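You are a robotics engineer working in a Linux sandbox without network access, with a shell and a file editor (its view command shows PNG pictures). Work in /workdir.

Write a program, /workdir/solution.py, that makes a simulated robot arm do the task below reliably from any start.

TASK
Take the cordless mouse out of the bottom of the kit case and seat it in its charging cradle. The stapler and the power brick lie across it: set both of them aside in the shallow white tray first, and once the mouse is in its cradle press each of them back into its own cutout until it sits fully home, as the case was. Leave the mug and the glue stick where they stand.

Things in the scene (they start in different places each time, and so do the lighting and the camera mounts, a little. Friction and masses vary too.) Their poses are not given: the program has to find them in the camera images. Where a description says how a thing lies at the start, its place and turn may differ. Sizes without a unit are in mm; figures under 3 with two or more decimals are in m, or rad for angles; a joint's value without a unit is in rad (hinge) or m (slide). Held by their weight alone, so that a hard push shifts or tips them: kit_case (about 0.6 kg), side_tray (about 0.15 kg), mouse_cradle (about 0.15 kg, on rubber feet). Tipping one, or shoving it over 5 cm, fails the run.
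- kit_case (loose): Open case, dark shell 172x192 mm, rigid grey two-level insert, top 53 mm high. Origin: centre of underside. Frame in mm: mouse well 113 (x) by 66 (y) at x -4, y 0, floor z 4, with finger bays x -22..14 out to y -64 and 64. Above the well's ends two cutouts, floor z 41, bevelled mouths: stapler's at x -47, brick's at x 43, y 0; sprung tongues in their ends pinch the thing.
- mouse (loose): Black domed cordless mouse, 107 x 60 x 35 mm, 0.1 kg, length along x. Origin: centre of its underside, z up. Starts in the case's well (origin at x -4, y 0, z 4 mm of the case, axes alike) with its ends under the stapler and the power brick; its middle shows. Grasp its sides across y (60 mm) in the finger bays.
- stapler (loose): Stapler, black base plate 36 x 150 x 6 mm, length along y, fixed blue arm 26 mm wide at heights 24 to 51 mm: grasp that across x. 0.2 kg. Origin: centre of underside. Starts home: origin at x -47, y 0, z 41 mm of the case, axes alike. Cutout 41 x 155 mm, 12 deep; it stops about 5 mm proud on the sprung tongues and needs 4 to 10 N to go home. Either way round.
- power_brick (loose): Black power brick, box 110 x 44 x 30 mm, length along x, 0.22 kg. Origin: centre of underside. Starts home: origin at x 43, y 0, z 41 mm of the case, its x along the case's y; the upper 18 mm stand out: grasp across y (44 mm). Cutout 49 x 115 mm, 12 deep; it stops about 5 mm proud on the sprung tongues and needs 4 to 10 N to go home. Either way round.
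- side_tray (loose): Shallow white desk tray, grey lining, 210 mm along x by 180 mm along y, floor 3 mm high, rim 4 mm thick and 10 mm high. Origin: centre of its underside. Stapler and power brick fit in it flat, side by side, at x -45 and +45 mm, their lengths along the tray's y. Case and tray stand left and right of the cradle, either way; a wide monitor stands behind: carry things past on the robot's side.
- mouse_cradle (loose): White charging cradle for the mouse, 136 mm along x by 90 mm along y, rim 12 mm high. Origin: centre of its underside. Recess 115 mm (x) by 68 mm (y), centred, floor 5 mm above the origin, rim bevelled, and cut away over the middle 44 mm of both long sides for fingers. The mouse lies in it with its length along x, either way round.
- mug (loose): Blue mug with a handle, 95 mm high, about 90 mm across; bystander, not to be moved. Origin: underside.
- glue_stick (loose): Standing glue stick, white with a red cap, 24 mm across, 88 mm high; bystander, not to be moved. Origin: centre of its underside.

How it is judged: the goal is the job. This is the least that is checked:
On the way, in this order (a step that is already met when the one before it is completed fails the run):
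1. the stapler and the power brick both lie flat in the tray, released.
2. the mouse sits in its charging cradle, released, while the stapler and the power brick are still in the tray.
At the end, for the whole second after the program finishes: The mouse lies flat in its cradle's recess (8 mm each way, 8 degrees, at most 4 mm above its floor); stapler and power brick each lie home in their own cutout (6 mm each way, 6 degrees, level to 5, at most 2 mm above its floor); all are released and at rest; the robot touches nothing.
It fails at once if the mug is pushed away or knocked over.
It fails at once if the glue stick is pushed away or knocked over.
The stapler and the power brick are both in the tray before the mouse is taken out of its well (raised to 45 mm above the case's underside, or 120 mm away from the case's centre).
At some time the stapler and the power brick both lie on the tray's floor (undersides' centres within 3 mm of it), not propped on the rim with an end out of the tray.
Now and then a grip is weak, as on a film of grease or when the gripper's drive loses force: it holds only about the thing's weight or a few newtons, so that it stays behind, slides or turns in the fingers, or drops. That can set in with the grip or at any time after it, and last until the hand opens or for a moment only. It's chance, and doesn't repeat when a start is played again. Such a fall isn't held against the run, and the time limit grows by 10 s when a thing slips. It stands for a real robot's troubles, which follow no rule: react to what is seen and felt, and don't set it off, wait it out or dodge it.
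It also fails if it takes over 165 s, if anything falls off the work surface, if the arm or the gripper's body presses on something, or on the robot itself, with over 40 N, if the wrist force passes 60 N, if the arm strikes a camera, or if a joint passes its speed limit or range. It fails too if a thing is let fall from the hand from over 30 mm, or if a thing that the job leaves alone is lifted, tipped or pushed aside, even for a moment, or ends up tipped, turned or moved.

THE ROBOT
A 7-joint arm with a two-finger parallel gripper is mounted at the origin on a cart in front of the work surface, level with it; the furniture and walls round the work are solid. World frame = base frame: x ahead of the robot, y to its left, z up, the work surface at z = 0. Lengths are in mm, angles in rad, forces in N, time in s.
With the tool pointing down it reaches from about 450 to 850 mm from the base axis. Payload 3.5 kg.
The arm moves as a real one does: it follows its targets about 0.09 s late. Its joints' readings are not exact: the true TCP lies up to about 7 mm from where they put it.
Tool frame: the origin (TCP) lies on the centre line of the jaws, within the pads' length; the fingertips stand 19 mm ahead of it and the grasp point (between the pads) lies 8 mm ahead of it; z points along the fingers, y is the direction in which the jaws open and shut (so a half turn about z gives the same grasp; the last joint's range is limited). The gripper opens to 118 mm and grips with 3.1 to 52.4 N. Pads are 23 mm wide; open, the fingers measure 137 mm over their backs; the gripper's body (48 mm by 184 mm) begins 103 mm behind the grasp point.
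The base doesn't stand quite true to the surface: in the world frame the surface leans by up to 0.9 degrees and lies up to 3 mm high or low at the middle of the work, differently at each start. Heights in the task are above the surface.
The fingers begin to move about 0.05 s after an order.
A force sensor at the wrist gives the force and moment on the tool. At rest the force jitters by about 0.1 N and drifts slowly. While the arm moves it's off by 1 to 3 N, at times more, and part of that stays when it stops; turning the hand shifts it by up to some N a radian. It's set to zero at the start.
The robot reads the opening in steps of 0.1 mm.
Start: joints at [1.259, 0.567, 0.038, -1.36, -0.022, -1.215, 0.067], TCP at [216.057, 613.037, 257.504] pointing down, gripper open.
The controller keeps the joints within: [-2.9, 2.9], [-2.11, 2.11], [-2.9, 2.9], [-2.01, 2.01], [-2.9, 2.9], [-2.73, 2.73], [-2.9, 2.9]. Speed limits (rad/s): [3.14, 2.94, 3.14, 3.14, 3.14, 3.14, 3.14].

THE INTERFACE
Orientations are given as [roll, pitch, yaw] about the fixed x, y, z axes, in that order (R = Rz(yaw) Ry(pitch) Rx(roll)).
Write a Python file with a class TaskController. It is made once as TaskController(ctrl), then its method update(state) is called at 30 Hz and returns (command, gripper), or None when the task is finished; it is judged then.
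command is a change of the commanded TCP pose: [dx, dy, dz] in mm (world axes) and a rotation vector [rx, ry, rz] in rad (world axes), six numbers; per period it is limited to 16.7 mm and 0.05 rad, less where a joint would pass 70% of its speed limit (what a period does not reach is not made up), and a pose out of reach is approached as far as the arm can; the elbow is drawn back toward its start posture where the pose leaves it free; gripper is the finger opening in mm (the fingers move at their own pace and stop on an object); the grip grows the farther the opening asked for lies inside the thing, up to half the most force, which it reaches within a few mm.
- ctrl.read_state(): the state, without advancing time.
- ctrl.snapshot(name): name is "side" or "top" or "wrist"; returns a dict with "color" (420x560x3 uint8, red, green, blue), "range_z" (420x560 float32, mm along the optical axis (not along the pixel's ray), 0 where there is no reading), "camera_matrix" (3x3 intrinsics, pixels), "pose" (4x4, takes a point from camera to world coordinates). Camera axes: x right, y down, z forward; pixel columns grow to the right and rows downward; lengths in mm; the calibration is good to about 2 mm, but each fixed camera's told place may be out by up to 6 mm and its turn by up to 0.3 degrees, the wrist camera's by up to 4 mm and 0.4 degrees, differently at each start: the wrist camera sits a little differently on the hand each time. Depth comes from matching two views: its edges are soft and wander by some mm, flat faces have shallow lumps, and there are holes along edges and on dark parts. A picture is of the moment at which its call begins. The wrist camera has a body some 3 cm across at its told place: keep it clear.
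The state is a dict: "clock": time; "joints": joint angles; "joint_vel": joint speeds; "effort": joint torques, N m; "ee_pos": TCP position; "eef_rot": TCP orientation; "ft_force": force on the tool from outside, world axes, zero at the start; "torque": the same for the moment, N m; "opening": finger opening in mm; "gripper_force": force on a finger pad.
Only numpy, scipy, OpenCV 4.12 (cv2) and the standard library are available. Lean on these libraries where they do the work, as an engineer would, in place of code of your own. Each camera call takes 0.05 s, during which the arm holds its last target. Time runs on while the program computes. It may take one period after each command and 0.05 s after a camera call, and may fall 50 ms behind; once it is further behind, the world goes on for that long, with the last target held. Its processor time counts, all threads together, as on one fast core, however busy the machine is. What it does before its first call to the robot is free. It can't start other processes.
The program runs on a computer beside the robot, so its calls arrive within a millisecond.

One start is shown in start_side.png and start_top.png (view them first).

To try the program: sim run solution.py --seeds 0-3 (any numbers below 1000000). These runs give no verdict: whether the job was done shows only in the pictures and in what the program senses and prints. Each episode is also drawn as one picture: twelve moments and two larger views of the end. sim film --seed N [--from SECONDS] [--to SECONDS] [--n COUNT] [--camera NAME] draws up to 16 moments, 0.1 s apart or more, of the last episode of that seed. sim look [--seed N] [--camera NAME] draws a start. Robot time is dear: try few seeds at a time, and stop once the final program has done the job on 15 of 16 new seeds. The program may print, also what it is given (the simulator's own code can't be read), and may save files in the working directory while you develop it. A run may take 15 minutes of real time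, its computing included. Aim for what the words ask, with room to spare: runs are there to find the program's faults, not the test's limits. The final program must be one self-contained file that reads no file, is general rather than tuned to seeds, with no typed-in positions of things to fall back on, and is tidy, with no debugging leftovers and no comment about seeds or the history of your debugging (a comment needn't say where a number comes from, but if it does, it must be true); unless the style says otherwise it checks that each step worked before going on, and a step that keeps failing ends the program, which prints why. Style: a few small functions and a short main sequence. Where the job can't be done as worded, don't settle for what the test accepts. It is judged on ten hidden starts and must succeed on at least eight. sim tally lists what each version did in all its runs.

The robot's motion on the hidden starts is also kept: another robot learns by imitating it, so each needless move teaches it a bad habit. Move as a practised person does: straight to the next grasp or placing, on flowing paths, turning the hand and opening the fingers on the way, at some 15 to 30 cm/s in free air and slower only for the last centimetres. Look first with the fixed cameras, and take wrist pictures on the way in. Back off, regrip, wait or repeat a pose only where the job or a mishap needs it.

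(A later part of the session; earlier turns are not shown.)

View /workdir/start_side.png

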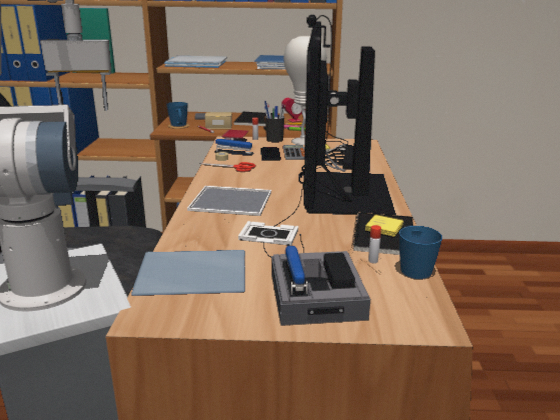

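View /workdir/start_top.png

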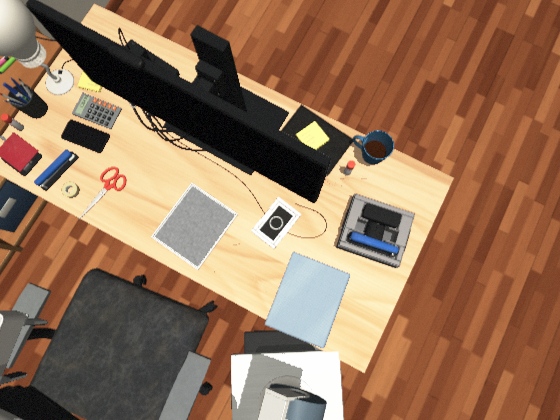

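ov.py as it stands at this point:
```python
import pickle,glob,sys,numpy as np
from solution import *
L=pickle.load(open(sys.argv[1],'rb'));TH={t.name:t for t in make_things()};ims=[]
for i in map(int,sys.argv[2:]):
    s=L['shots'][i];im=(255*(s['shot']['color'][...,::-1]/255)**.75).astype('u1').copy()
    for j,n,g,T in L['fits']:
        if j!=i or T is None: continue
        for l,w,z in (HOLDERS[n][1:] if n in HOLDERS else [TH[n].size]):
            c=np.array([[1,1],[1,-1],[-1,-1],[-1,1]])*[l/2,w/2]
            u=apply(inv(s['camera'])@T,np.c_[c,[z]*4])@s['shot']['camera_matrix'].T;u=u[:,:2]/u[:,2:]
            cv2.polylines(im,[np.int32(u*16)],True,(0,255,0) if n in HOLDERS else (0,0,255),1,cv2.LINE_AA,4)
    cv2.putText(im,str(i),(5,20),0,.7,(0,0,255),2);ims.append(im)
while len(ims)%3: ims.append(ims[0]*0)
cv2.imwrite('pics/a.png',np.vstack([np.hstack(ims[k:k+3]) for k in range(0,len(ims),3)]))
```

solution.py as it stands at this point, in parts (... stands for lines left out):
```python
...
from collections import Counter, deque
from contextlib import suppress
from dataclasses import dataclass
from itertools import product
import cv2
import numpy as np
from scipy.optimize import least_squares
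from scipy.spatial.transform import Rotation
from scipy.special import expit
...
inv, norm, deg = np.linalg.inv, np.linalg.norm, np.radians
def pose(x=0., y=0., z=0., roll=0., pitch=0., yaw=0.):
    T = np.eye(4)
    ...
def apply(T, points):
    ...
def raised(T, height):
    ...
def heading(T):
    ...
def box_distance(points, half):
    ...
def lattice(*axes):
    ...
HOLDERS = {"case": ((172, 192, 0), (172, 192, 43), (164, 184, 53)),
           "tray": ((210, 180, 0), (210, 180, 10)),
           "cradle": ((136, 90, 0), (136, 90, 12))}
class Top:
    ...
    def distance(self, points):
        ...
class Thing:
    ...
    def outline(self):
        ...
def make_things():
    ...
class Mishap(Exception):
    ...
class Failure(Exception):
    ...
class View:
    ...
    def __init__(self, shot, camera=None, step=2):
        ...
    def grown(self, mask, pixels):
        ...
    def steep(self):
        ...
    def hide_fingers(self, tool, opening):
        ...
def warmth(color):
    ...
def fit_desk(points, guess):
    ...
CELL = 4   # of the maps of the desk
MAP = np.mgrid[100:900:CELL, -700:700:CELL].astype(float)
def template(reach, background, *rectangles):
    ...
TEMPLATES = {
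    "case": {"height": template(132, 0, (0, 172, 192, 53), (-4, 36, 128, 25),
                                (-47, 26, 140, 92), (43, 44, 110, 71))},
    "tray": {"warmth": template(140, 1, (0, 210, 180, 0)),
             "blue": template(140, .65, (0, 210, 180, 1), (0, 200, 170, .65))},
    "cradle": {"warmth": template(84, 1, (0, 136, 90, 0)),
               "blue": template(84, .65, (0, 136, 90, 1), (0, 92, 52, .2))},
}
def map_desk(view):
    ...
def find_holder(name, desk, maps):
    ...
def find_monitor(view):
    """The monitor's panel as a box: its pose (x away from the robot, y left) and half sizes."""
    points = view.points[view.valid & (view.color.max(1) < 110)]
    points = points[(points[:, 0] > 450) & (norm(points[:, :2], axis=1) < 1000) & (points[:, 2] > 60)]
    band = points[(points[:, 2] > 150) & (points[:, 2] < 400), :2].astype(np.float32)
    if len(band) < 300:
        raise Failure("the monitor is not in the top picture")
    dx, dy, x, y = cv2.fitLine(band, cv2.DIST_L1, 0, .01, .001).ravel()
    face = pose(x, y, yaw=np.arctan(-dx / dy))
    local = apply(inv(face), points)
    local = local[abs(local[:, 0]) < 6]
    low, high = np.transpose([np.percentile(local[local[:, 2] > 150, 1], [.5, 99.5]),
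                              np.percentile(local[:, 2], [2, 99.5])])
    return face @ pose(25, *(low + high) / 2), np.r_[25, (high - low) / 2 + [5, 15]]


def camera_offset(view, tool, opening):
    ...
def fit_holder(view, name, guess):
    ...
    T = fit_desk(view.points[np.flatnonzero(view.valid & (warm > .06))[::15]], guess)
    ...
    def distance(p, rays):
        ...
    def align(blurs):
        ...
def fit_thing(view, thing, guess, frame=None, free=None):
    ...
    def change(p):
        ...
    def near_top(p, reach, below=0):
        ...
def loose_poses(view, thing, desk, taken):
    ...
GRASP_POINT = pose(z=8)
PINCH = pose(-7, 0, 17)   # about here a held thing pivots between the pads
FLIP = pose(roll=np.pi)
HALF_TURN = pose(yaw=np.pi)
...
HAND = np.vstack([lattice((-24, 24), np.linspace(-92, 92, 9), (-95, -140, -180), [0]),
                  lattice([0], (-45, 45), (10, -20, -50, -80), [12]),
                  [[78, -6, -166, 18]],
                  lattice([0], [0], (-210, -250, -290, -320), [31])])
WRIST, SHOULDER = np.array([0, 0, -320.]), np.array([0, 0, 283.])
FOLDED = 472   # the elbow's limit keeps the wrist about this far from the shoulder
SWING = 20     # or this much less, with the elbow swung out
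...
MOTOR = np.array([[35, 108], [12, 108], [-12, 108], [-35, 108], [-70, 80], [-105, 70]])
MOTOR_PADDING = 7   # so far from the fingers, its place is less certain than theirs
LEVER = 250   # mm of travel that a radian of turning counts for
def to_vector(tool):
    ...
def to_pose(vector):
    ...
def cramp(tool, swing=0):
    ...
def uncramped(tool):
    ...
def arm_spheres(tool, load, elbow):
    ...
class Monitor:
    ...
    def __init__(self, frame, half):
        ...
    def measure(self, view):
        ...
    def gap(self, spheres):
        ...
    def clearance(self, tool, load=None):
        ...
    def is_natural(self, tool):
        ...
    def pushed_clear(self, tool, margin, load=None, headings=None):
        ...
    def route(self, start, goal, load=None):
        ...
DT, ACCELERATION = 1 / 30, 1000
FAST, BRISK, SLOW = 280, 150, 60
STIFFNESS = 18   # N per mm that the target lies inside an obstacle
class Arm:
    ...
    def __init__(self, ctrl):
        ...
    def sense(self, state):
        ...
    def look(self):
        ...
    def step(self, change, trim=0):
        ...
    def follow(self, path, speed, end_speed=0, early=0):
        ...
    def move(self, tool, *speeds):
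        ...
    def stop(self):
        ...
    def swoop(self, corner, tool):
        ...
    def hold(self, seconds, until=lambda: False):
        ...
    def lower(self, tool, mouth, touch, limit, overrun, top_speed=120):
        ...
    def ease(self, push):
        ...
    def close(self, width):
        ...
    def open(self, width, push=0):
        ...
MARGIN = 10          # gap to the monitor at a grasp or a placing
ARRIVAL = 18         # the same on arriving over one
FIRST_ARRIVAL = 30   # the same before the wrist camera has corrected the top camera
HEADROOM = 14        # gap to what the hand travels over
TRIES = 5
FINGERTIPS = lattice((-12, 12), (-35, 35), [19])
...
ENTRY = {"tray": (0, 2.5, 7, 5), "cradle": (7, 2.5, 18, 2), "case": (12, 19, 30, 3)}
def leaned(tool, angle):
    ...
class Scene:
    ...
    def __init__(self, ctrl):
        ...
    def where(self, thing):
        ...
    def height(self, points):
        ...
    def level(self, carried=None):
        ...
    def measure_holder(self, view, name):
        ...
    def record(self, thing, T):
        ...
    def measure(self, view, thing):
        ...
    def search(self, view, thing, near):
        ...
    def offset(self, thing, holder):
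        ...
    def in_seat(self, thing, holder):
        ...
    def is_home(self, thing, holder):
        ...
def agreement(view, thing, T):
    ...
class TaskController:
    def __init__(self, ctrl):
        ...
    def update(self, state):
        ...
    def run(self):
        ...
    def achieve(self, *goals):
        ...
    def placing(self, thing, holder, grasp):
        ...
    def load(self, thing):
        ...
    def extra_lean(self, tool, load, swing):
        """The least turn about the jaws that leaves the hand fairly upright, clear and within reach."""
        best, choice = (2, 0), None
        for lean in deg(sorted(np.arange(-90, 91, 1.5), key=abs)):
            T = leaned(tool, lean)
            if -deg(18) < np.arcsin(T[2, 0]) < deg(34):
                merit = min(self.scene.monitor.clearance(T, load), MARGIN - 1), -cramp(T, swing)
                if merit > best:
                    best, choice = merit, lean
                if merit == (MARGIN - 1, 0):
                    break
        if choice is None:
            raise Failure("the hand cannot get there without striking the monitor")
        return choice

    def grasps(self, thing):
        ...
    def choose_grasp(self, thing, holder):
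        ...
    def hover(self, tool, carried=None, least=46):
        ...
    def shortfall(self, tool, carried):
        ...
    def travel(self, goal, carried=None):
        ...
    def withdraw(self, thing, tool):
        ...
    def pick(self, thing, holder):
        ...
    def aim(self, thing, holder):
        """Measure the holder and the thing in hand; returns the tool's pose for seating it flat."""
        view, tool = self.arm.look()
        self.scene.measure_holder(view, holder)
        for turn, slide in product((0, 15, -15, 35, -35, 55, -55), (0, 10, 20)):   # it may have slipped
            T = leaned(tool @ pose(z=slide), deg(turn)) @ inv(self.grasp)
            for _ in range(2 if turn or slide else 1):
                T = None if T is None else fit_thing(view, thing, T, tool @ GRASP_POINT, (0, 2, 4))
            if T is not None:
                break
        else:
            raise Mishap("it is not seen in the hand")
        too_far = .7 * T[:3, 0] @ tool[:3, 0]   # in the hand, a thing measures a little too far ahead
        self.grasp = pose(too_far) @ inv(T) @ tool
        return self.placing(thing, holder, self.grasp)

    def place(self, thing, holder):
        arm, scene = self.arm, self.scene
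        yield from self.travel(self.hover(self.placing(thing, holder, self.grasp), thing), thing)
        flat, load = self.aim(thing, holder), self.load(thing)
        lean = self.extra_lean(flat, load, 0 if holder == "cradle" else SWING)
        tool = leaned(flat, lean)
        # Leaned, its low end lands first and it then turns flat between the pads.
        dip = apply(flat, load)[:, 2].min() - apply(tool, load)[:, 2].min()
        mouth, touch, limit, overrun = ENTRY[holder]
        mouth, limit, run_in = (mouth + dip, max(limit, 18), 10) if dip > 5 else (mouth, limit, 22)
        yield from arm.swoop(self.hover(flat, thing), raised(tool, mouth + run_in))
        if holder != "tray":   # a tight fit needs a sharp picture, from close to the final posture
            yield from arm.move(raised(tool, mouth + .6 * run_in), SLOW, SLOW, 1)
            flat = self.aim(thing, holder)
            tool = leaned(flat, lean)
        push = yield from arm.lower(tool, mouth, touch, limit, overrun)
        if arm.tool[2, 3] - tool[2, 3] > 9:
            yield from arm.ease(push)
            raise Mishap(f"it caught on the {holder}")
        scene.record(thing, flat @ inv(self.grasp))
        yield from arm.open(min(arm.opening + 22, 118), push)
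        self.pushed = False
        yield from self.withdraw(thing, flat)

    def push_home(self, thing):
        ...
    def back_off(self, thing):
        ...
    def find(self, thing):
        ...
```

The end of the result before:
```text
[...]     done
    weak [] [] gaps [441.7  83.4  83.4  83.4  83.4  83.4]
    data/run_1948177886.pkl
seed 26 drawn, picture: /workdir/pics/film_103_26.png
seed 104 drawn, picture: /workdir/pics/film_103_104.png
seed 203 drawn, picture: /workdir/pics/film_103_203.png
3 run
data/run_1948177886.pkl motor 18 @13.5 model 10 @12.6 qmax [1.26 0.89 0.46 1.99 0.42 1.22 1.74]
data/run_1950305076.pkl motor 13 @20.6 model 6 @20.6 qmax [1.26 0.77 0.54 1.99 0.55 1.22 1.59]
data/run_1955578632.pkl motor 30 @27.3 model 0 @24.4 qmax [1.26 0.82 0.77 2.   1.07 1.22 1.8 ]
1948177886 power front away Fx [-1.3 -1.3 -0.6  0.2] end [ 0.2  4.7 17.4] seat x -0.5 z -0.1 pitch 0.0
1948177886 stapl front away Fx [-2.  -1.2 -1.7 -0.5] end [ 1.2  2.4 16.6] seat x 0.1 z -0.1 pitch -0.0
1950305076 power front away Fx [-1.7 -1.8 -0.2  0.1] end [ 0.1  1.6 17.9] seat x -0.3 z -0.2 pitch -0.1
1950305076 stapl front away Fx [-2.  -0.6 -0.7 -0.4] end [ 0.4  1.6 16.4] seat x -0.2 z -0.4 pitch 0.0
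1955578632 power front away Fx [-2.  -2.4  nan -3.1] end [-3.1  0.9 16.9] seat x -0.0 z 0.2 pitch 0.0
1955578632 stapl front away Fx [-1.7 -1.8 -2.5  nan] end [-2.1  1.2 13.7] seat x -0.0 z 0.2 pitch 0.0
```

```bash
cd /workdir && cat > t19.py <<'E'
import pickle,glob,os,sys,numpy as np
from solution import *
np.set_printoptions(precision=1,suppress=True,linewidth=200)
L=pickle.load(open(sys.argv[1],'rb'));M=Monitor(*L['monitor']);C=M.frame@pose(-M.half[0],-M.half[1]);C[2,3]=0
for st,tg,*_ in L['log'][::2]:
    if not float(sys.argv[2])<st['clock']<float(sys.argv[3]): continue
    tool=pose(*st['ee_pos'],*st['eef_rot']);S=arm_spheres(tool,None,st['joints'][2]);g=box_distance(apply(inv(M.frame),S[:,:3]),M.half)-S[:,3];k=g.argmin()
    e=to_vector(tool)-tg
    print('%.2f'%st['clock'],'gap %.1f tgt %.1f'%(g[k],M.clearance(to_pose(tg))),HAND[k-12],apply(inv(C),S[k,:3]),'err',e[:3]@C[:3,:3],np.degrees(e[3:]/250),'lean %.0f'%np.degrees(np.arcsin(tool[2,0])),(st['joints'][2:]*100).round(),st['ft_force']@C[:3,:3])
E
python3 t19.py data/run_1955578632.pkl 22.3 26.4; grep -A45 '^seed 26' runs.txt | grep ' 2[0-9]\.[0-9] #' | tail -6
```

```text
22.36 gap 20.4 tgt 16.1 [  78.   -6. -166.   18.] [-38.4  37.1 265.4] err [-11.9   6.    5.3] [0.5 2.6 0.4] lean 2 [ -28. -195.   24.  -62.   34.] [-1.   1.7 -1.5]
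22.43 gap 17.5 tgt 14.5 [  78.   -6. -166.   18.] [-35.5  34.5 266.4] err [-11.1   4.9   6. ] [0.5 2.7 0.3] lean 4 [ -29. -195.   24.  -59.   34.] [-1.   0.2 -0.5]
22.49 gap 15.3 tgt 13.0 [  78.   -6. -166.   18.] [-33.3  32.3 266.8] err [-10.6   3.9   6.1] [0.5 2.8 0.3] lean 5 [ -31. -196.   24.  -56.   34.] [-0.2 -0.6  0.6]
22.56 gap 13.6 tgt 11.8 [  78.   -6. -166.   18.] [-31.6  30.9 266.9] err [-10.3   3.2   6.1] [0.4 2.8 0.3] lean 7 [ -32. -196.   24.  -52.   34.] [-1.1 -0.3 -1.7]
22.62 gap 11.9 tgt 10.8 [  78.   -6. -166.   18.] [-29.9  29.8 267.1] err [-9.8  2.4  6.2] [0.2 2.8 0.4] lean 9 [ -34. -197.   24.  -49.   34.] [-0.4 -0.1 -2.1]
22.69 gap 10.8 tgt 9.9 [  78.   -6. -166.   18.] [-28.8  28.9 266.9] err [-9.8  2.4  6.2] [0.3 2.9 0.3] lean 10 [ -36. -198.   25.  -45.   33.] [-0.4 -0.8 -1.8]
22.76 gap 9.9 tgt 9.3 [  78.   -6. -166.   18.] [-27.9  28.2 266.6] err [-9.9  2.4  6.1] [0.3 2.9 0.3] lean 12 [ -38. -198.   26.  -41.   32.] [-0.9 -1.  -2. ]
22.82 gap 9.1 tgt 8.8 [  78.   -6. -166.   18.] [-27.1  27.6 266.1] err [-9.8  2.3  6. ] [0.3 3.  0.3] lean 14 [ -40. -199.   28.  -38.   31.] [-1.3 -1.  -1. ]
22.89 gap 8.6 tgt 8.3 [  78.   -6. -166.   18.] [-26.6  27.2 265.4] err [-9.9  2.3  5.9] [0.3 3.  0.3] lean 16 [ -42. -199.   31.  -34.   28.] [-0.4 -0.4 -1.7]
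22.96 gap 8.1 tgt 8.0 [  78.   -6. -166.   18.] [-26.1  26.8 264.5] err [-9.9  2.3  5.8] [0.3 3.1 0.3] lean 17 [ -45. -200.   36.  -30.   25.] [ 0.5 -0.3 -1.4]
23.02 gap 7.8 tgt 7.8 [  78.   -6. -166.   18.] [-25.8  26.6 263.3] err [-9.9  2.2  5.6] [0.3 3.1 0.3] lean 19 [ -47. -200.   41.  -27.   21.] [ 0.2  0.5 -0.9]
23.09 gap 7.6 tgt 7.7 [  78.   -6. -166.   18.] [-25.6  26.4 262. ] err [-10.    2.3   5.4] [0.3 3.2 0.3] lean 21 [ -49. -200.   47.  -23.   15.] [-0.4 -0.6 -1.6]
23.16 gap 7.5 tgt 7.5 [  78.   -6. -166.   18.] [-25.5  26.4 260.5] err [-10.2   2.4   5.2] [0.3 3.2 0.3] lean 23 [ -51. -200.   54.  -20.    9.] [-0.2  0.9 -1.5]
23.23 gap 7.3 tgt 7.3 [  78.   -6. -166.   18.] [-25.3  26.4 258.8] err [-10.    2.6   4.9] [0.3 3.1 0.3] lean 24 [ -52. -200.   62.  -16.    2.] [-0.5 -0.6 -0.5]
23.29 gap 7.2 tgt 7.2 [  78.   -6. -166.   18.] [-25.2  26.4 257. ] err [-8.2  2.7  4.1] [0.3 2.6 0.3] lean 26 [ -53. -200.   70.  -13.   -7.] [ 0.6  0.5 -1.4]
23.36 gap 7.5 tgt 7.2 [  78.   -6. -166.   18.] [-25.5  27.  255.3] err [-4.5  3.4  6.4] [0.3 1.3 0.4] lean 28 [ -53. -200.   79.  -10.  -15.] [-1.   0.3 -1.8]
23.48 gap 7.0 tgt 4.4 [  78.   -6. -166.   18.] [-25.   25.4 253.2] err [-0.3 -1.5  6.7] [-0.2 -0.7  0.2] lean 29 [ -52. -200.   88.   -7.  -24.] [ 0.4 -0.  -0.9]
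23.54 gap 6.9 tgt 3.6 [  78.   -6. -166.   18.] [-24.9  24.9 251.3] err [-0.7 -2.9  5.5] [-0.4 -0.8  0.2] lean 29 [ -52. -200.   89.   -7.  -25.] [ 0.3  0.3 -0.6]
23.61 gap 6.5 tgt 3.5 [  78.   -6. -166.   18.] [-24.5  24.7 249.1] err [-1.7 -3.1  3.9] [-0.3 -0.4  0.2] lean 28 [ -52. -200.   90.   -8.  -26.] [ 0.2  0.5 -1.7]
23.68 gap 5.6 tgt 3.4 [  78.   -6. -166.   18.] [-23.6  25.5 247.6] err [-1.6 -1.8  2.9] [-0.1 -0.2  0.1] lean 28 [ -51. -200.   90.   -8.  -26.] [ 0.5 -0.1 -1.2]
23.74 gap 5.1 tgt 3.4 [  78.   -6. -166.   18.] [-23.1  26.4 246.6] err [-1.3 -0.6  3.2] [ 0.  -0.1  0. ] lean 28 [ -51. -200.   90.   -8.  -26.] [ 0.4  0.2 -1.3]
23.81 gap 4.8 tgt 3.4 [  78.   -6. -166.   18.] [-22.8  26.8 245.6] err [-1.3  0.1  3.9] [ 0.1 -0.   0. ] lean 28 [ -51. -200.   90.   -8.  -26.] [ 0.4 -0.1 -1. ]
23.88 gap 4.8 tgt 3.4 [  78.   -6. -166.   18.] [-22.8  27.2 243.6] err [-1.9  0.6  3.8] [ 0.1  0.1 -0. ] lean 28 [ -50. -200.   91.   -8.  -27.] [-0.   0.4 -1.3]
23.94 gap 4.8 tgt 3.4 [  78.   -6. -166.   18.] [-22.8  27.7 241.1] err [-2.5  1.3  5.1] [ 0.2  0.4 -0. ] lean 28 [ -50. -200.   91.   -8.  -27.] [-0.4  0.2 -1.6]
24.01 gap 4.2 tgt 3.4 [  78.   -6. -166.   18.] [-22.2  28.2 238.7] err [-1.6  1.5  9.8] [0.1 0.3 0. ] lean 28 [ -49. -200.   92.   -7.  -28.] [-0.7 -0.6 -0.7]
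24.07 gap 3.3 tgt 3.4 [  78.   -6. -166.   18.] [-21.3  28.9 234.6] err [ 0.1  2.1 11.2] [0.  0.  0.1] lean 28 [ -47. -200.   94.   -6.  -30.] [-0.  -0.  -1.1]
24.14 gap 2.2 tgt 3.4 [  78.   -6. -166.   18.] [-20.2  29.7 228.9] err [1.7 3.1 7. ] [ 0.1 -0.1  0. ] lean 28 [ -45. -200.   97.   -4.  -33.] [1.4 0.1 3.1]
24.21 gap 1.4 tgt 3.4 [  78.   -6. -166.   18.] [-19.4  29.8 224.6] err [2.3 3.5 4.9] [ 0.2 -0.1 -0.1] lean 28 [ -43. -200.   99.   -3.  -36.] [1.1 0.5 2.5]
24.27 gap 0.9 tgt 3.4 [  78.   -6. -166.   18.] [-18.9  29.5 222.4] err [2.9 3.2 4.2] [ 0.2 -0.1 -0.1] lean 28 [ -42. -200.  100.   -2.  -38.] [0.5 0.5 3.2]
24.34 gap 0.5 tgt 3.4 [  78.   -6. -166.   18.] [-18.5  29.4 221. ] err [3.5 3.1 3.9] [ 0.2 -0.2 -0.1] lean 28 [ -42. -200.  102.   -2.  -39.] [0.7 0.8 3.4]
24.41 gap 0.5 tgt 3.4 [  78.   -6. -166.   18.] [-18.5  29.4 219.9] err [3.7 3.1 3.5] [ 0.2 -0.2 -0.1] lean 28 [ -41. -200.  103.   -1.  -40.] [1.  0.4 3.5]
24.48 gap 1.0 tgt 3.4 [  78.   -6. -166.   18.] [-19.   28.9 218.6] err [3.  2.5 2.6] [ 0.2 -0.2 -0.1] lean 28 [ -41. -200.  104.   -1.  -41.] [0.6 0.1 2.2]
24.54 gap 1.6 tgt 3.4 [  78.   -6. -166.   18.] [-19.6  28.6 217.7] err [2.2 2.  1.9] [ 0.1 -0.1 -0.1] lean 28 [ -40. -200.  104.   -1.  -42.] [ 1.  -0.3  2.5]
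24.61 gap 2.0 tgt 3.4 [  78.   -6. -166.   18.] [-20.   28.4 217.1] err [1.7 1.7 1.7] [ 0.1 -0.1 -0.1] lean 28 [ -40. -200.  104.   -1.  -42.] [0.9 0.2 2.4]
24.68 gap 2.2 tgt 3.4 [  78.   -6. -166.   18.] [-20.2  28.2 216.6] err [1.5 1.5 1.5] [ 0.1 -0.1 -0.1] lean 28 [ -40. -200.  105.   -0.  -43.] [ 1.1 -0.3  2.3]
24.74 gap 2.3 tgt 3.4 [  78.   -6. -166.   18.] [-20.3  28.2 216.2] err [1.3 1.3 1.5] [ 0.1 -0.1 -0.1] lean 28 [ -40. -200.  105.   -0.  -43.] [0.8 0.1 3.1]
24.81 gap 2.3 tgt 3.4 [  78.   -6. -166.   18.] [-20.3  28.2 215.9] err [1.3 1.3 1.6] [ 0.  -0.1 -0.1] lean 28 [ -40. -200.  105.   -0.  -44.] [-0.6  0.8  7.2]
24.88 gap 2.3 tgt 3.4 [  78.   -6. -166.   18.] [-20.3  28.1 215.8] err [1.5 1.2 1.8] [ 0.  -0.1 -0. ] lean 28 [ -40. -200.  106.    0.  -44.] [-2.6  1.  13.6]
24.94 gap 2.2 tgt 3.4 [  78.   -6. -166.   18.] [-20.2  28.1 215.7] err [1.8 1.1 2. ] [-0.  -0.2 -0. ] lean 28 [ -40. -200.  106.    0.  -44.] [-3.   1.2 16.4]
25.01 gap 2.0 tgt 3.4 [  78.   -6. -166.   18.] [-20.   28.  215.6] err [ 2.1  0.9 -0.7] [-0.  -0.2 -0. ] lean 28 [ -40. -200.  106.    0.  -45.] [-2.3  2.1 19.1]
25.07 gap 2.5 tgt 3.4 [  78.   -6. -166.   18.] [-20.5  28.2 215.3] err [ 1.4  1.3 -1. ] [ 0.  -0.1 -0.1] lean 28 [ -40. -200.  107.    0.  -45.] [1.2 0.8 1.1]
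25.14 gap 2.8 tgt 3.4 [  78.   -6. -166.   18.] [-20.8  27.8 215.2] err [ 0.7  1.  -2.2] [ 0.  -0.  -0.1] lean 28 [ -40. -200.  107.   -0.  -45.] [-0.5  0.4 -0.6]
25.21 gap 2.8 tgt 3.4 [  78.   -6. -166.   18.] [-20.8  27.1 215.6] err [ 0.4  0.2 -7.4] [ 0.   0.1 -0.2] lean 28 [ -40. -200.  107.   -1.  -45.] [-0.3  0.2 -0.4]
25.27 gap 3.9 tgt 3.4 [  78.   -6. -166.   18.] [-21.9  25.9 217.3] err [ -0.8  -1.1 -12. ] [-0.   0.1 -0.2] lean 28 [ -42. -200.  107.   -2.  -44.] [-0.6  1.2 -0.4]
25.34 gap 5.1 tgt 3.6 [  78.   -6. -166.   18.] [-23.1  24.2 222. ] err [  0.4  -2.9 -11.9] [-0.  -0.6 -0.5] lean 28 [ -45. -200.  107.   -5.  -44.] [-0.6 -0.1 -0.3]
25.41 gap 5.2 tgt 3.9 [  78.   -6. -166.   18.] [-23.2  23.7 228. ] err [ 4.4 -2.9 -8.8] [ 0.1 -1.8 -0.8] lean 27 [ -50. -199.  106.   -8.  -42.] [ 0.9  0.7 -1.3]
25.48 gap 5.3 tgt 4.2 [  78.   -6. -166.   18.] [-23.3  23.9 232.7] err [ 6.9 -2.5 -6.7] [ 0.2 -2.5 -0.8] lean 26 [ -55. -198.  105.  -14.  -39.] [ 0.1 -0.6 -0.5]
25.54 gap 5.5 tgt 4.5 [  78.   -6. -166.   18.] [-23.5  24.1 235.6] err [ 7.7 -2.4 -6.2] [ 0.1 -2.8 -0.7] lean 25 [ -59. -197.  103.  -20.  -37.] [ 0.  -0.8  0.3]
25.61 gap 5.9 tgt 4.8 [  78.   -6. -166.   18.] [-23.9  24.3 237.6] err [ 7.7 -2.3 -6.5] [ 0.  -2.8 -0.6] lean 23 [ -63. -196.  101.  -26.  -34.] [-0.1  0.3  0. ]
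25.68 gap 6.4 tgt 5.1 [  78.   -6. -166.   18.] [-24.4  24.6 239.5] err [ 7.6 -2.  -6.9] [-0.  -2.8 -0.5] lean 21 [ -66. -194.   98.  -32.  -31.] [ 0.4  1.7 -0.7]
25.74 gap 6.7 tgt 5.5 [  78.   -6. -166.   18.] [-24.7  24.8 241.4] err [ 7.5 -1.7 -6.9] [ 0.  -2.8 -0.5] lean 19 [ -69. -193.   96.  -37.  -29.] [ 0.7  0.2 -0.3]
25.81 gap 7.0 tgt 5.8 [  78.   -6. -166.   18.] [-25.   24.9 243.2] err [ 7.6 -1.5 -6.9] [ 0.  -2.8 -0.5] lean 18 [ -71. -192.   94.  -42.  -26.] [-0.1  0.1 -0.1]
25.88 gap 7.4 tgt 6.2 [  78.   -6. -166.   18.] [-25.4  24.9 245. ] err [ 7.6 -1.4 -6.8] [ 0.1 -2.8 -0.6] lean 16 [ -73. -191.   92.  -46.  -24.] [ 0.3 -0.1 -0.5]
25.94 gap 7.7 tgt 6.7 [  78.   -6. -166.   18.] [-25.7  24.9 246.5] err [ 7.7 -1.3 -6.8] [ 0.1 -2.8 -0.6] lean 14 [ -74. -190.   90.  -51.  -23.] [-0.7  1.5 -0.5]
26.01 gap 8.1 tgt 7.2 [  78.   -6. -166.   18.] [-26.1  25.  247.9] err [ 7.7 -1.1 -6.7] [ 0.1 -2.8 -0.6] lean 12 [ -75. -189.   88.  -55.  -21.] [-0.6 -0.3 -0.4]
26.07 gap 8.5 tgt 7.7 [  78.   -6. -166.   18.] [-26.5  25.  248.8] err [ 7.7 -1.1 -6.9] [ 0.1 -2.8 -0.6] lean 11 [ -76. -188.   86.  -60.  -20.] [-0.1 -0.8 -0.3]
26.14 gap 9.2 tgt 8.3 [  78.   -6. -166.   18.] [-27.2  25.5 249.5] err [ 7.4 -0.7 -7.1] [ 0.1 -2.8 -0.5] lean 9 [ -76. -187.   84.  -64.  -18.] [ 0.8  0.  -0.6]
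26.21 gap 10.3 tgt 8.9 [  78.   -6. -166.   18.] [-28.3  26.6 249.9] err [ 6.9  0.2 -7.5] [ 0.  -2.7 -0.4] lean 7 [ -77. -186.   82.  -68.  -17.] [-0.1  0.8 -1.1]
26.27 gap 11.5 tgt 9.6 [  78.   -6. -166.   18.] [-29.5  27.9 250. ] err [ 6.2  1.2 -8.1] [-0.  -2.7 -0.2] lean 5 [ -77. -185.   81.  -72.  -16.] [-0.2  0.1 -0.9]
26.34 gap 12.5 tgt 10.3 [  78.   -6. -166.   18.] [-30.5  28.5 249.6] err [ 5.3  1.5 -8.7] [-0.1 -2.5 -0.1] lean 3 [ -77. -184.   79.  -76.  -15.] [-0.4 -0.5 -0.9]
    22.1 #7 cradle d=[-6.3  1.1  1.8 -1.6] mouse hand [0.6 0.  0.6 0.  0.4 0. ]
    23.4 #8 cradle d=[ 0.2  4.4 -0.6  0.2] mon -3.7 mouse hand [ 0.8  0.   0.2 -0.  -0.9  0. ]
    26.4 #9 cradle d=[-3.3 -2.8 -0.1 -0.6] mon -0.4 mouse seat [ 3.9  1.2  0.5  0.   0.  -0.8]
    28.7 #10 tray d=[ 0.9 -0.3 -0.1  0.4] power brick seat [-0.2  0.4  0.   0.3 -0.1 -0.1]
```

```bash
cd /workdir && python3 - <<'E'
import re
cur=None
for l in open('runs.txt'):
    if l.startswith('seed') and ' ran ' in l:
        if cur and len(cur)>1: print(*cur)
        cur=[l.split(':')[0]]
    m=re.search(r'#(\d+) (\w+) d=.* mon (-?[\d.]+)',l)
    if m and cur and abs(float(m[3]))>.0: cur.append('%s%s:%s'%(m[2][:2],m[1],m[3]))
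print(*cur)
E
python3 ov.py data/run_1955578632.pkl 7 8 9
```

View /workdir/pics/a.png

```text
seed 7 ca3:-2.3 cr8:-0.4 ca11:0.5 ca12:0.5
seed 24 ca3:-6.3 cr8:-0.8 ca11:0.6 ca12:0.6
seed 15 ca0:-7.3
seed 34 ca0:-0.2
seed 17 cr8:-4.5
seed 34 ca0:-0.4
seed 1 ca3:-5.2 ca11:0.2 ca13:0.1
seed 103 ca3:-1.2 cr8:0.3 ca11:-0.3
seed 203 ca0:-0.7
seed 20 ca3:-1.6 cr8:0.9 cr9:-0.1 ca11:-0.8 ca12:0.3 ca13:0.2
seed 203 ca0:-0.7
seed 35 ca3:-3.1 cr8:0.5 cr9:-1.1 ca11:0.6 ca12:0.1 ca13:0.2
seed 26 cr8:-3.7 cr9:-0.4
seed 104 cr9:-3.9
```

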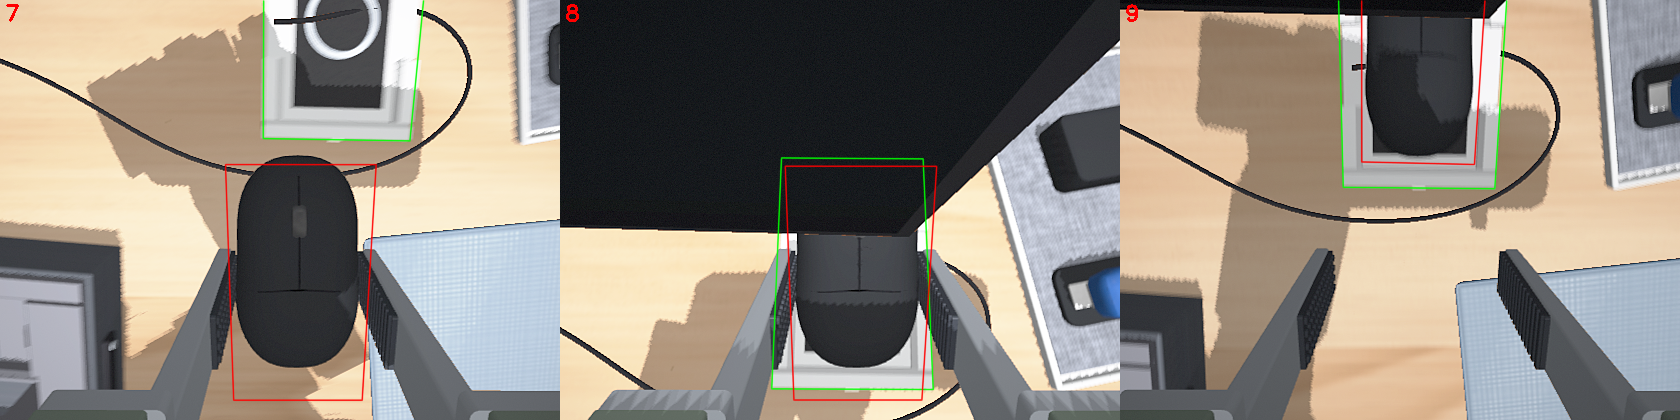

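```bash
cd /workdir && python3 - <<'E'
s=open('solution.py').read()
def rep(a,b,n=1):
    global s
    assert s.count(a)==n,(a,s.count(a))
    s=s.replace(a,b)
rep("too_far = .7 *","too_far = .35 *")
rep("    return face @ pose(25, *(low + high) / 2), np.r_[25, (high - low) / 2 + [5, 15]]","    # Seen from above, the face looks about 3 mm farther away than it does from the wrist.\n    return face @ pose(25 - 3, *(low + high) / 2), np.r_[25, (high - low) / 2 + [5, 15]]")
rep("< deg(34):","< deg(36):")
rep('''        flat, load = self.aim(thing, holder), self.load(thing)
        lean = self.extra_lean(flat, load, 0 if holder == "cradle" else SWING)
''','''        flat, load, swing = self.aim(thing, holder), self.load(thing), 0 if holder == "cradle" else SWING
        lean = self.extra_lean(flat, load, swing)
''')
rep('''            flat = self.aim(thing, holder)
            tool = leaned(flat, lean)
''','''            flat = self.aim(thing, holder)
            tool = leaned(flat, max(lean, self.extra_lean(flat, self.load(thing), swing), key=abs))
''')
open('solution.py','w').write(s)
E
awk 'length>120' solution.py; export OMP_NUM_THREADS=1 OPENBLAS_NUM_THREADS=1; rm data/scenes.pkl; python3 mock.py | awk '{print}' | cut -c1-200; sed -n '/^class TaskController/,$p' solution.py
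```

```text
0 [  56 -216] [-212  341] [-203  159] T46 first [29 32] all [24 26 55] @ [21 15 25] fast [24 26 55] r478@26 s0/0 p0/0 m0/0 p0/0 s0/0
1 [-139  265] [  -3 -128] [-96  74] T39 first [118 258] all [14 19 34] @ [22 26 27] fast [16 20 34] r450@13 s0/0 p12/0E m0/0 L4 L4 p12/0E s0/0
2 [  56 -210] [-172  275] [-180   86] T45 first [32 30] all [24 26 58] @ [15 14 25] fast [24 26 58] r477@25 s0/0 p0/0 m0/0 L-1 L-1 p0/0 s0/0
3 [  67 -127] [-228  357] [-77  79] T47 first [25 28] all [10 18 41] @ [26 23 44] fast [20 18 41] r471@21 s4/0 p0/0 m0/0 L7 L7 p0/0 s4/0
4 [-128  242] [  38 -209] [-30  27] T42 first [115 251] all [11 31  5] @ [31 14 23] fast [13 31 42] r440@24 s0/0 p8/0E m0/0 L22 L22 p8/0E s0/0
5 [  15 -191] [-160  322] [-73  88] T44 first [23 30] all [12 25 35] @ [27 32 25] fast [16 25 54] r474@20 s0/0 p0/0 m0/0 L10 L10 p0/0 s0/0
6 [   1 -183] [-195  261] [-87  73] T42 first [25 35] all [12 27 42] @ [24 31 24] fast [22 27 50] r481@19 s0/0 p0/0 m0/0 L6 L6 p0/0 s0/0
7 [-123  234] [ 106 -180] [-14  14] T43 first [110 246] all [10 28 16] @ [26 39 23] fast [12 28 32] r430@25 s0/0 p12/0E m0/0 L27 L27 p12/0E s0/0
8 [  83 -195] [-209  385] [-118  173] T48 first [26 25] all [21 23 55] @ [16 15 26] fast [21 23 55] r479@22 s0/0 p0/0 m0/0 p0/0 s0/0
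9 [-254  227] [ 110 -174] [-156   46] T42 first [236 392] all [25 26 80] @ [30 30  5] fast [25 26 80] r474@24 s0/0 p0/0 m0/0 p0/0 s0/0
10 [  39 -201] [-226  234] [-112   46] T43 first [23 33] all [17 26 52] @ [25 12 24] fast [22 26 52] r480@24 s0/0 p0/0 m0/0 p0/0 s0/0
11 [-240  329] [  39 -182] [-142  106] T43 first [229 394] all [20 25 77] @ [38 17 30] fast [20 25 77] r461@26 s0/0 p0/0 m0/0 p0/0 s0/0
12 [-166  361] [  68 -229] [-138  119] T44 first [153 310] all [21 26 76] @ [ 5 31 31] fast [21 26 76] r467@27 s0/0 p0/0 m0/0 p0/0 s0/0
13 [-197  165] [  34 -156] [-9 25] T39 first [185 333] all [11 27 20] @ [24 28 21] fast [13 27 65] r445@23 s0/0 p0/0 m0/0 L28 L28 p0/0 s0/0
14 [  62 -103] [-182  384] [-141  113] T46 first [23 26] all [16 14 17] @ [24 37 44] fast [16 14 17] r469@3 s8/0 p0/0 m0/4 p0/0 s8/0
15 [-196  205] [  -1 -231] [-47  -0] T40 first [180 325] all [10 31 17] @ [24 12 22] fast [12 31 69] r459@23 s0/0 p0/0 m0/0 L18 L18 p0/0 s0/0
16 [-225  221] [  86 -205] [ 0 -9] T43 first [209 361] all [13 25  8] @ [26 17 23] fast [20 25 66] r394@25 s0/0 p0/0 m0/0 L29 L29 p0/0 s0/0
17 [-186  193] [  67 -180] [-4 31] T41 first [173 320] all [11 26  8] @ [25 30 22] fast [13 26 66] r428@24 s0/0 p0/0 m0/0 L29 L29 p0/0 s0/0
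18 [-179  355] [  93 -227] [-141  155] T44 first [164 321] all [21 25 72] @ [14 19 40] fast [21 25 72] r474@14 s0/0 p0/0 m0/0 p0/0 s0/0
19 [-178  297] [  56 -193] [-78  72] T43 first [167 319] all [ 9 24 47] @ [24 30 23] fast [17 24 72] r472@26 s0/0 p0/0 m0/0 L7 L7 p0/0 s0/0
20 [-114  225] [ 114 -199] [-23  41] T43 first [106 244] all [12 28 22] @ [26 39 23] fast [14 28 34] r444@14 s0/0 p12/0E m0/0 L24 L24 p12/0E s0/0
21 [  30 -140] [-149  392] [-214   76] T45 first [32 27] all [23 25 46] @ [ 6 23 43] fast [23 25 46] r472@25 s4/0 p0/0 m0/0 L-6 L-6 p0/0 s4/0
22 [-233  325] [  97 -186] [-89 146] T44 first [219 380] all [10 23 52] @ [24 31 24] fast [12 23 76] r477@27 s0/0 p0/0 m0/0 L4 L4 p0/0 s0/0
23 [  57 -160] [-202  372] [-227  120] T47 first [27 27] all [22 24 54] @ [15 15 25] fast [22 24 54] r470@26 s0/0 p0/0 m0/0 L-7 L-7 p0/0 s0/0
24 [-123  304] [  30 -205] [ 9 18] T44 first [112 255] all [11 31 12] @ [27  9 24] fast [14 31 36] r389@26 s0/0 p12/0E m0/0 L33 L33 p12/0E s0/0
25 [-228  263] [  51 -165] [ 3 18] T43 first [214 370] all [11 26  4] @ [26 17 23] fast [14 26 79] r417@25 s0/0 p0/0 m0/0 L31 L31 p0/0 s0/0
26 [-249  279] [  20 -164] [-66  27] T41 first [237 397] all [10 26 44] @ [24 13 22] fast [12 26 68] r466@24 s0/0 p0/0 m0/0 L10 L10 p0/0 s0/0
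27 [  76 -164] [-149  207] [-86  35] T43 first [23 27] all [ 9 26 44] @ [24 11 24] fast [20 26 54] r479@19 s0/0 p0/0 m0/0 L6 L6 p0/0 s0/0
28 [  22 -206] [-147  341] [-134  123] T45 first [25 35] all [20 27 55] @ [33 37 25] fast [20 27 55] r470@25 s0/0 p0/0 m0/0 p0/0 s0/0
29 [  -7 -188] [-193  242] [-183   51] T41 first [26 40] all [22 27 67] @ [14 11 23] fast [22 27 67] r469@23 s0/0 p0/0 m0/0 L-6 L-6 p0/0 s0/0
30 [   3 -151] [-172  368] [-147   54] T44 first [21 32] all [20 25 59] @ [14 12 24] fast [20 25 59] r463@24 s0/0 p0/0 m0/0 L-3 L-3 p0/0 s0/0
31 [-242  345] [  72 -211] [-145  111] T44 first [232 396] all [23 26 65] @ [ 9 18  5] fast [23 26 65] r473@27 s0/0 p0/0 m0/0 p0/0 s0/0
32 [-214  394] [  18 -229] [-18  31] T46 first [203 366] all [12 28 19] @ [26 32 25] fast [16 28 69] r429@27 s0/0 p0/0 m0/0 L25 L25 p0/0 s0/0
33 [-151  298] [  77 -230] [-44  -9] T44 first [138 284] all [ 9 25  8] @ [25 18 24] fast [14 25 65] r453@26 s0/0 p0/0 m0/0 L18 L18 p0/0 s0/0
34 [-132  258] [  31 -133] [ 3 33] T42 first [115 253] all [11 21 10] @ [25 28 22] fast [13 23 56] r411@25 s0/0 p4/0E m0/0 L31 L31 p4/0E s0/0
35 [  -1 -106] [-180  410] [-186  179] T44 first [24 38] all [20 19 38] @ [22 22 33] fast [21 19 38] r470@24 s4/0 p8/0 m0/4 p8/0 s4/0
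36 [  76 -183] [-152  365] [-204   64] T47 first [23 26] all [21 25 64] @ [34 38 26] fast [21 25 64] r471@26 s0/0 p0/0 m0/0 L-9 L-9 p0/0 s0/0
37 [-148  218] [  56 -173] [-37  14] T41 first [137 278] all [10 26 20] @ [22 17 22] fast [14 26 65] r457@24 s0/0 p0/0 m0/0 L19 L19 p0/0 s0/0
38 [  49 -130] [-172  392] [-84  73] T46 first [23 26] all [10 20 49] @ [26 23 26] fast [13 20 55] r471@15 s0/0 p4/0 m0/0 L4 L4 p4/0 s0/0
39 [-124  266] [  17 -174] [-101   59] T40 first [115 256] all [12 30 43] @ [29 14 28] fast [14 30 43] r462@13 s0/0 p8/0E m0/0 L1 L1 p8/0E s0/0
40 [  51 -106] [-205  272] [-225   76] T43 first [26 27] all [19 18 21] @ [21 21 40] fast [20 18 25] r468@40 s8/0 p4/0 m0/4 L-13 L-13 p4/0 s8/0
class TaskController:
    def __init__(self, ctrl):
        self.ctrl, self.arm, self.script = ctrl, None, self.run()
        self.grasp = None   # the tool's pose in the frame of the thing in hand
        self.lost_at = None   # where the hand was at the last mishap
        self.pushed = False   # whether the thing last placed has had a push with the fingers

    def update(self, state):
        if self.arm:
            self.arm.sense(state)
            self.scene.monitor.elbow = state["joints"][2]
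        try:
            return next(self.script), self.arm.finger_target
        except StopIteration:
            print("done")
        except Failure as failure:
            print("stopped:", failure)
        return None

    def run(self):
        self.arm, self.scene = Arm(self.ctrl), Scene(self.ctrl)
        stapler, brick, mouse = self.scene.things
        yield from self.achieve((stapler, "tray"), (brick, "tray"), (mouse, "cradle"))
        yield from self.achieve((mouse, "cradle"), (brick, "case"), (stapler, "case"))
        yield from self.arm.stop()
        yield from self.arm.hold(.2)

    def achieve(self, *goals):
        """Work until each (thing, holder) is seen to be home."""
        scene, tries = self.scene, Counter()
        while todo := [goal for goal in goals if not scene.is_home(*goal)]:
            thing, holder = min(todo, key=lambda goal: goal[0].known)
            tries[thing] += 1
            if tries[thing] > TRIES:
                raise Failure(f"the {thing.name} would not go into the {holder}")
            try:
                if not thing.known and not self.arm.grip_width:
                    yield from self.find(thing)
                if scene.is_home(thing, holder):
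                    continue
                if thing.known and holder == "case" and scene.in_seat(thing, holder) and not self.pushed:
                    yield from self.push_home(thing)
                    continue
                if not self.arm.grip_width:
                    yield from self.pick(thing, holder)
                yield from self.place(thing, holder)
            except Mishap as mishap:
                print(f"{thing.name}: {mishap}")
                thing.known = False
                yield from self.back_off(thing)

    # -- planning

    def placing(self, thing, holder, grasp):
        """The tool's pose for seating a thing that is held as `grasp`."""
        seat = self.scene.holders[holder] @ thing.seats[holder]
        return seat @ grasp if self.scene.monitor.is_natural(seat @ grasp) else seat @ HALF_TURN @ grasp

    def load(self, thing):
        """Points round the thing in hand, in the tool frame."""
        return apply(inv(self.grasp), thing.outline())

    def extra_lean(self, tool, load, swing):
        """The least turn about the jaws that leaves the hand fairly upright, clear and within reach."""
        best, choice = (2, 0), None
        for lean in deg(sorted(np.arange(-90, 91, 1.5), key=abs)):
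            T = leaned(tool, lean)
            if -deg(18) < np.arcsin(T[2, 0]) < deg(36):
                merit = min(self.scene.monitor.clearance(T, load), MARGIN - 1), -cramp(T, swing)
                if merit > best:
                    best, choice = merit, lean
                if merit == (MARGIN - 1, 0):
                    break
        if choice is None:
            raise Failure("the hand cannot get there without striking the monitor")
        return choice

    def grasps(self, thing):
        """(grasp, span, opening) for each way to take a thing, the plainest first."""
        length, width, _ = thing.size
        least = 0 if thing.holder in ("case", "tray") else -16
        ways, leans, rolls, shifts = [(0, width)], range(least, 17, 4), [0], (0, 15, -15, 28, -28)
        if thing.name == "power brick":   # taken by its ends, the hand is slimmer toward the monitor
            ways.append((np.pi / 2, length))
        if thing.name == "mouse":   # its finger bays allow little lean, its round sides a little roll
            leans, rolls = range(least, 9 if thing.holder == "case" else 33, 4), range(-6, 7)
            shifts = (0,) if thing.holder == "case" else (0, 12, -12)
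        tilts = sorted(product(leans, rolls), key=lambda tilt: abs(tilt[0]) + abs(tilt[1]))
        T, monitor = self.scene.where(thing), self.scene.monitor
        for shift, spare, (turn, span), (lean, roll) in product(shifts, (24, 10), ways, deg(tilts)):
            if turn and shift:
                continue
            turn += 0 if monitor.is_natural(T @ pose(yaw=turn)) else np.pi
            shift += 28 * np.tan(np.clip(lean, 0, .14)) - 2 if thing.name == "mouse" else 0
            grasp = pose(z=thing.grip_height + 8 * abs(np.sin(lean)), yaw=turn) @ pose(shift, pitch=-lean, roll=roll)
            yield grasp @ FLIP @ inv(GRASP_POINT), span, min(span + spare, 118)

    def choose_grasp(self, thing, holder):
        """The first grasp within reach, with room for the fingers, that clears the monitor at both ends."""
        scene, T = self.scene, self.scene.where(thing)
        best, choice = (2, 0), None
        for grasp, span, opening in self.grasps(thing):
            x, y, z = apply(inv(T @ grasp), scene.clutter).T
            if np.sum((abs(x) < 14) & (abs(y) > span / 2 + 4) & (abs(y) < opening / 2 + 11) & (z < 19.5)) > 12:
                continue
            gap = scene.monitor.clearance(T @ grasp)
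            if holder != "cradle":   # there the mouse can be turned down flat from any lean
                gap = min(gap, scene.monitor.clearance(self.placing(thing, holder, grasp)))
            merit = min(gap, MARGIN), -cramp(T @ grasp, SWING)
            if merit > best:
                best, choice = merit, (grasp, span, opening)
            if merit == (MARGIN, 0):
                break
        if choice is None:
            raise Failure(f"there is no room for the hand round the {thing.name}")
        return choice

    def hover(self, tool, carried=None, least=46):
        """`tool` raised to the travelling level, by `least` or more, and drawn back from the monitor."""
        T = uncramped(raised(tool, max(least, self.shortfall(tool, carried))))
        return self.scene.monitor.pushed_clear(T, MARGIN, carried and self.load(carried), [heading(tool) + np.pi])

    def shortfall(self, tool, carried):
        """How far the fingertips, or the thing carried, are below the travelling level."""
        lowest = self.scene.height(apply(tool, self.load(carried) if carried else FINGERTIPS)).min()
        return self.scene.level(carried) - lowest

    # -- moving

    def travel(self, goal, carried=None):
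        """Rise to the travelling level and flow toward `goal`; returns just short of it, on the move."""
        here, monitor, load = to_pose(self.arm.target), self.scene.monitor, carried and self.load(carried)
        start = raised(here, max(self.shortfall(here, carried), 0))
        goal = monitor.pushed_clear(goal, ARRIVAL if self.scene.aligned else FIRST_ARRIVAL, load)
        yield from self.arm.follow(monitor.route(start, goal, load), FAST, 110, 28)

    def withdraw(self, thing, tool):
        """Lift the open hand off a thing to hover over `tool`, and look at how the thing lies."""
        arm = self.arm
        yield from arm.move(raised(to_pose(arm.target), 12), 100, 100, 3)
        arm.finger_target = max(arm.finger_target, 60)
        yield from arm.move(self.hover(tool), BRISK, 100, 6)
        self.scene.measure(arm.look()[0], thing)

    def pick(self, thing, holder):
        arm, scene = self.arm, self.scene
        grasp, span, arm.finger_target = self.choose_grasp(thing, holder)
        in_well = thing.name == "mouse" and scene.in_seat(thing, "case")
        astray = not any(scene.in_seat(thing, name) for name in thing.seats)
        mouth = (49 if in_well else thing.size[2]) - thing.grip_height + 11
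        tight = in_well or astray or arm.finger_target - span < 20
        least = max(46, mouth + (32 if tight else 16))
        yield from self.travel(self.hover(scene.where(thing) @ grasp, least=least))
        scene.measure(arm.look()[0], thing)
        tool = scene.where(thing) @ grasp
        if scene.monitor.clearance(tool) < 2:
            raise Mishap("the monitor is closer than it looked")
        yield from arm.swoop(self.hover(tool, least=least), raised(tool, mouth + (20 if tight else 8)))
        push = yield from arm.lower(tool, mouth * tight, 9, 9, -1.8, 30 if astray else 120)
        if push > 9:
            yield from arm.ease(push)
            raise Mishap("the fingers landed on something")
        yield from arm.close(span)
        self.grasp, scene.clutter = grasp, scene.clutter[:0]
        yield from arm.move(raised(tool, 10), SLOW, SLOW, 2)
        if in_well:
            yield from arm.move(raised(tool, 56), BRISK, BRISK, 5)
        yield from arm.move(self.hover(tool, thing, least=20), BRISK, BRISK, 10)

    def aim(self, thing, holder):
        """Measure the holder and the thing in hand; returns the tool's pose for seating it flat."""
        view, tool = self.arm.look()
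        self.scene.measure_holder(view, holder)
        for turn, slide in product((0, 15, -15, 35, -35, 55, -55), (0, 10, 20)):   # it may have slipped
            T = leaned(tool @ pose(z=slide), deg(turn)) @ inv(self.grasp)
            for _ in range(2 if turn or slide else 1):
                T = None if T is None else fit_thing(view, thing, T, tool @ GRASP_POINT, (0, 2, 4))
            if T is not None:
                break
        else:
            raise Mishap("it is not seen in the hand")
        too_far = .35 * T[:3, 0] @ tool[:3, 0]   # in the hand, a thing measures a little too far ahead
        self.grasp = pose(too_far) @ inv(T) @ tool
        return self.placing(thing, holder, self.grasp)

    def place(self, thing, holder):
        arm, scene = self.arm, self.scene
        yield from self.travel(self.hover(self.placing(thing, holder, self.grasp), thing), thing)
        flat, load, swing = self.aim(thing, holder), self.load(thing), 0 if holder == "cradle" else SWING
        lean = self.extra_lean(flat, load, swing)
        tool = leaned(flat, lean)
        # Leaned, its low end lands first and it then turns flat between the pads.
        dip = apply(flat, load)[:, 2].min() - apply(tool, load)[:, 2].min()
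        mouth, touch, limit, overrun = ENTRY[holder]
        mouth, limit, run_in = (mouth + dip, max(limit, 18), 10) if dip > 5 else (mouth, limit, 22)
        yield from arm.swoop(self.hover(flat, thing), raised(tool, mouth + run_in))
        if holder != "tray":   # a tight fit needs a sharp picture, from close to the final posture
            yield from arm.move(raised(tool, mouth + .6 * run_in), SLOW, SLOW, 1)
            flat = self.aim(thing, holder)
            tool = leaned(flat, max(lean, self.extra_lean(flat, self.load(thing), swing), key=abs))
        push = yield from arm.lower(tool, mouth, touch, limit, overrun)
        if arm.tool[2, 3] - tool[2, 3] > 9:
            yield from arm.ease(push)
            raise Mishap(f"it caught on the {holder}")
        scene.record(thing, flat @ inv(self.grasp))
        yield from arm.open(min(arm.opening + 22, 118), push)
        self.pushed = False
        yield from self.withdraw(thing, flat)

    def push_home(self, thing):
        """Press a thing that stands proud in its cutout with the shut fingers, toward its higher end."""
        arm, scene = self.arm, self.scene
        scene.clutter = scene.clutter[:0]
        grasp = self.choose_grasp(thing, "case")[0]
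        tilt = (inv(thing.seats["case"]) @ thing.local)[2, 0] * thing.size[0]
        along = np.clip(tilt / 3, -1, 1) * thing.size[0] / 4
        seat = scene.where(thing) @ pose(along, 0, thing.size[2] - thing.grip_height + 10)
        tool = leaned(seat @ grasp, self.extra_lean(seat @ grasp, None, SWING))
        arm.finger_target = 0
        yield from arm.move(raised(tool, 8), BRISK, 30, 2)
        push = yield from arm.lower(tool, 0, 20, 20, 10)
        self.pushed = True
        yield from arm.ease(push)
        yield from self.withdraw(thing, tool)

    def back_off(self, thing):
        """After a mishap: stop, let go if nothing is held, and rise clear."""
        arm = self.arm
        self.lost_at = arm.tool[:3, 3].copy()
        with suppress(Mishap):
            yield from arm.stop()
            if not arm.grip_width:
                yield from arm.open(min(arm.opening + 30, 118))
            yield from arm.move(raised(to_pose(arm.target), 25), BRISK, 100, 5)

    def find(self, thing):
        """Look down from above the place of the mishap until the thing is seen."""
        arm, scene = self.arm, self.scene
        for level in (125, 220):
            yaw = heading(to_pose(arm.target))
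            tool = uncramped(scene.monitor.pushed_clear(pose(*self.lost_at[:2], level + 19, yaw=yaw) @ FLIP, ARRIVAL))
            yield from self.travel(tool)
            yield from arm.move(tool, BRISK)
            yield from arm.hold(.1)
            scene.search(arm.look()[0], thing, self.lost_at)
            if thing.known:
                return
        raise Failure(f"the {thing.name} was not found lying upright")
```

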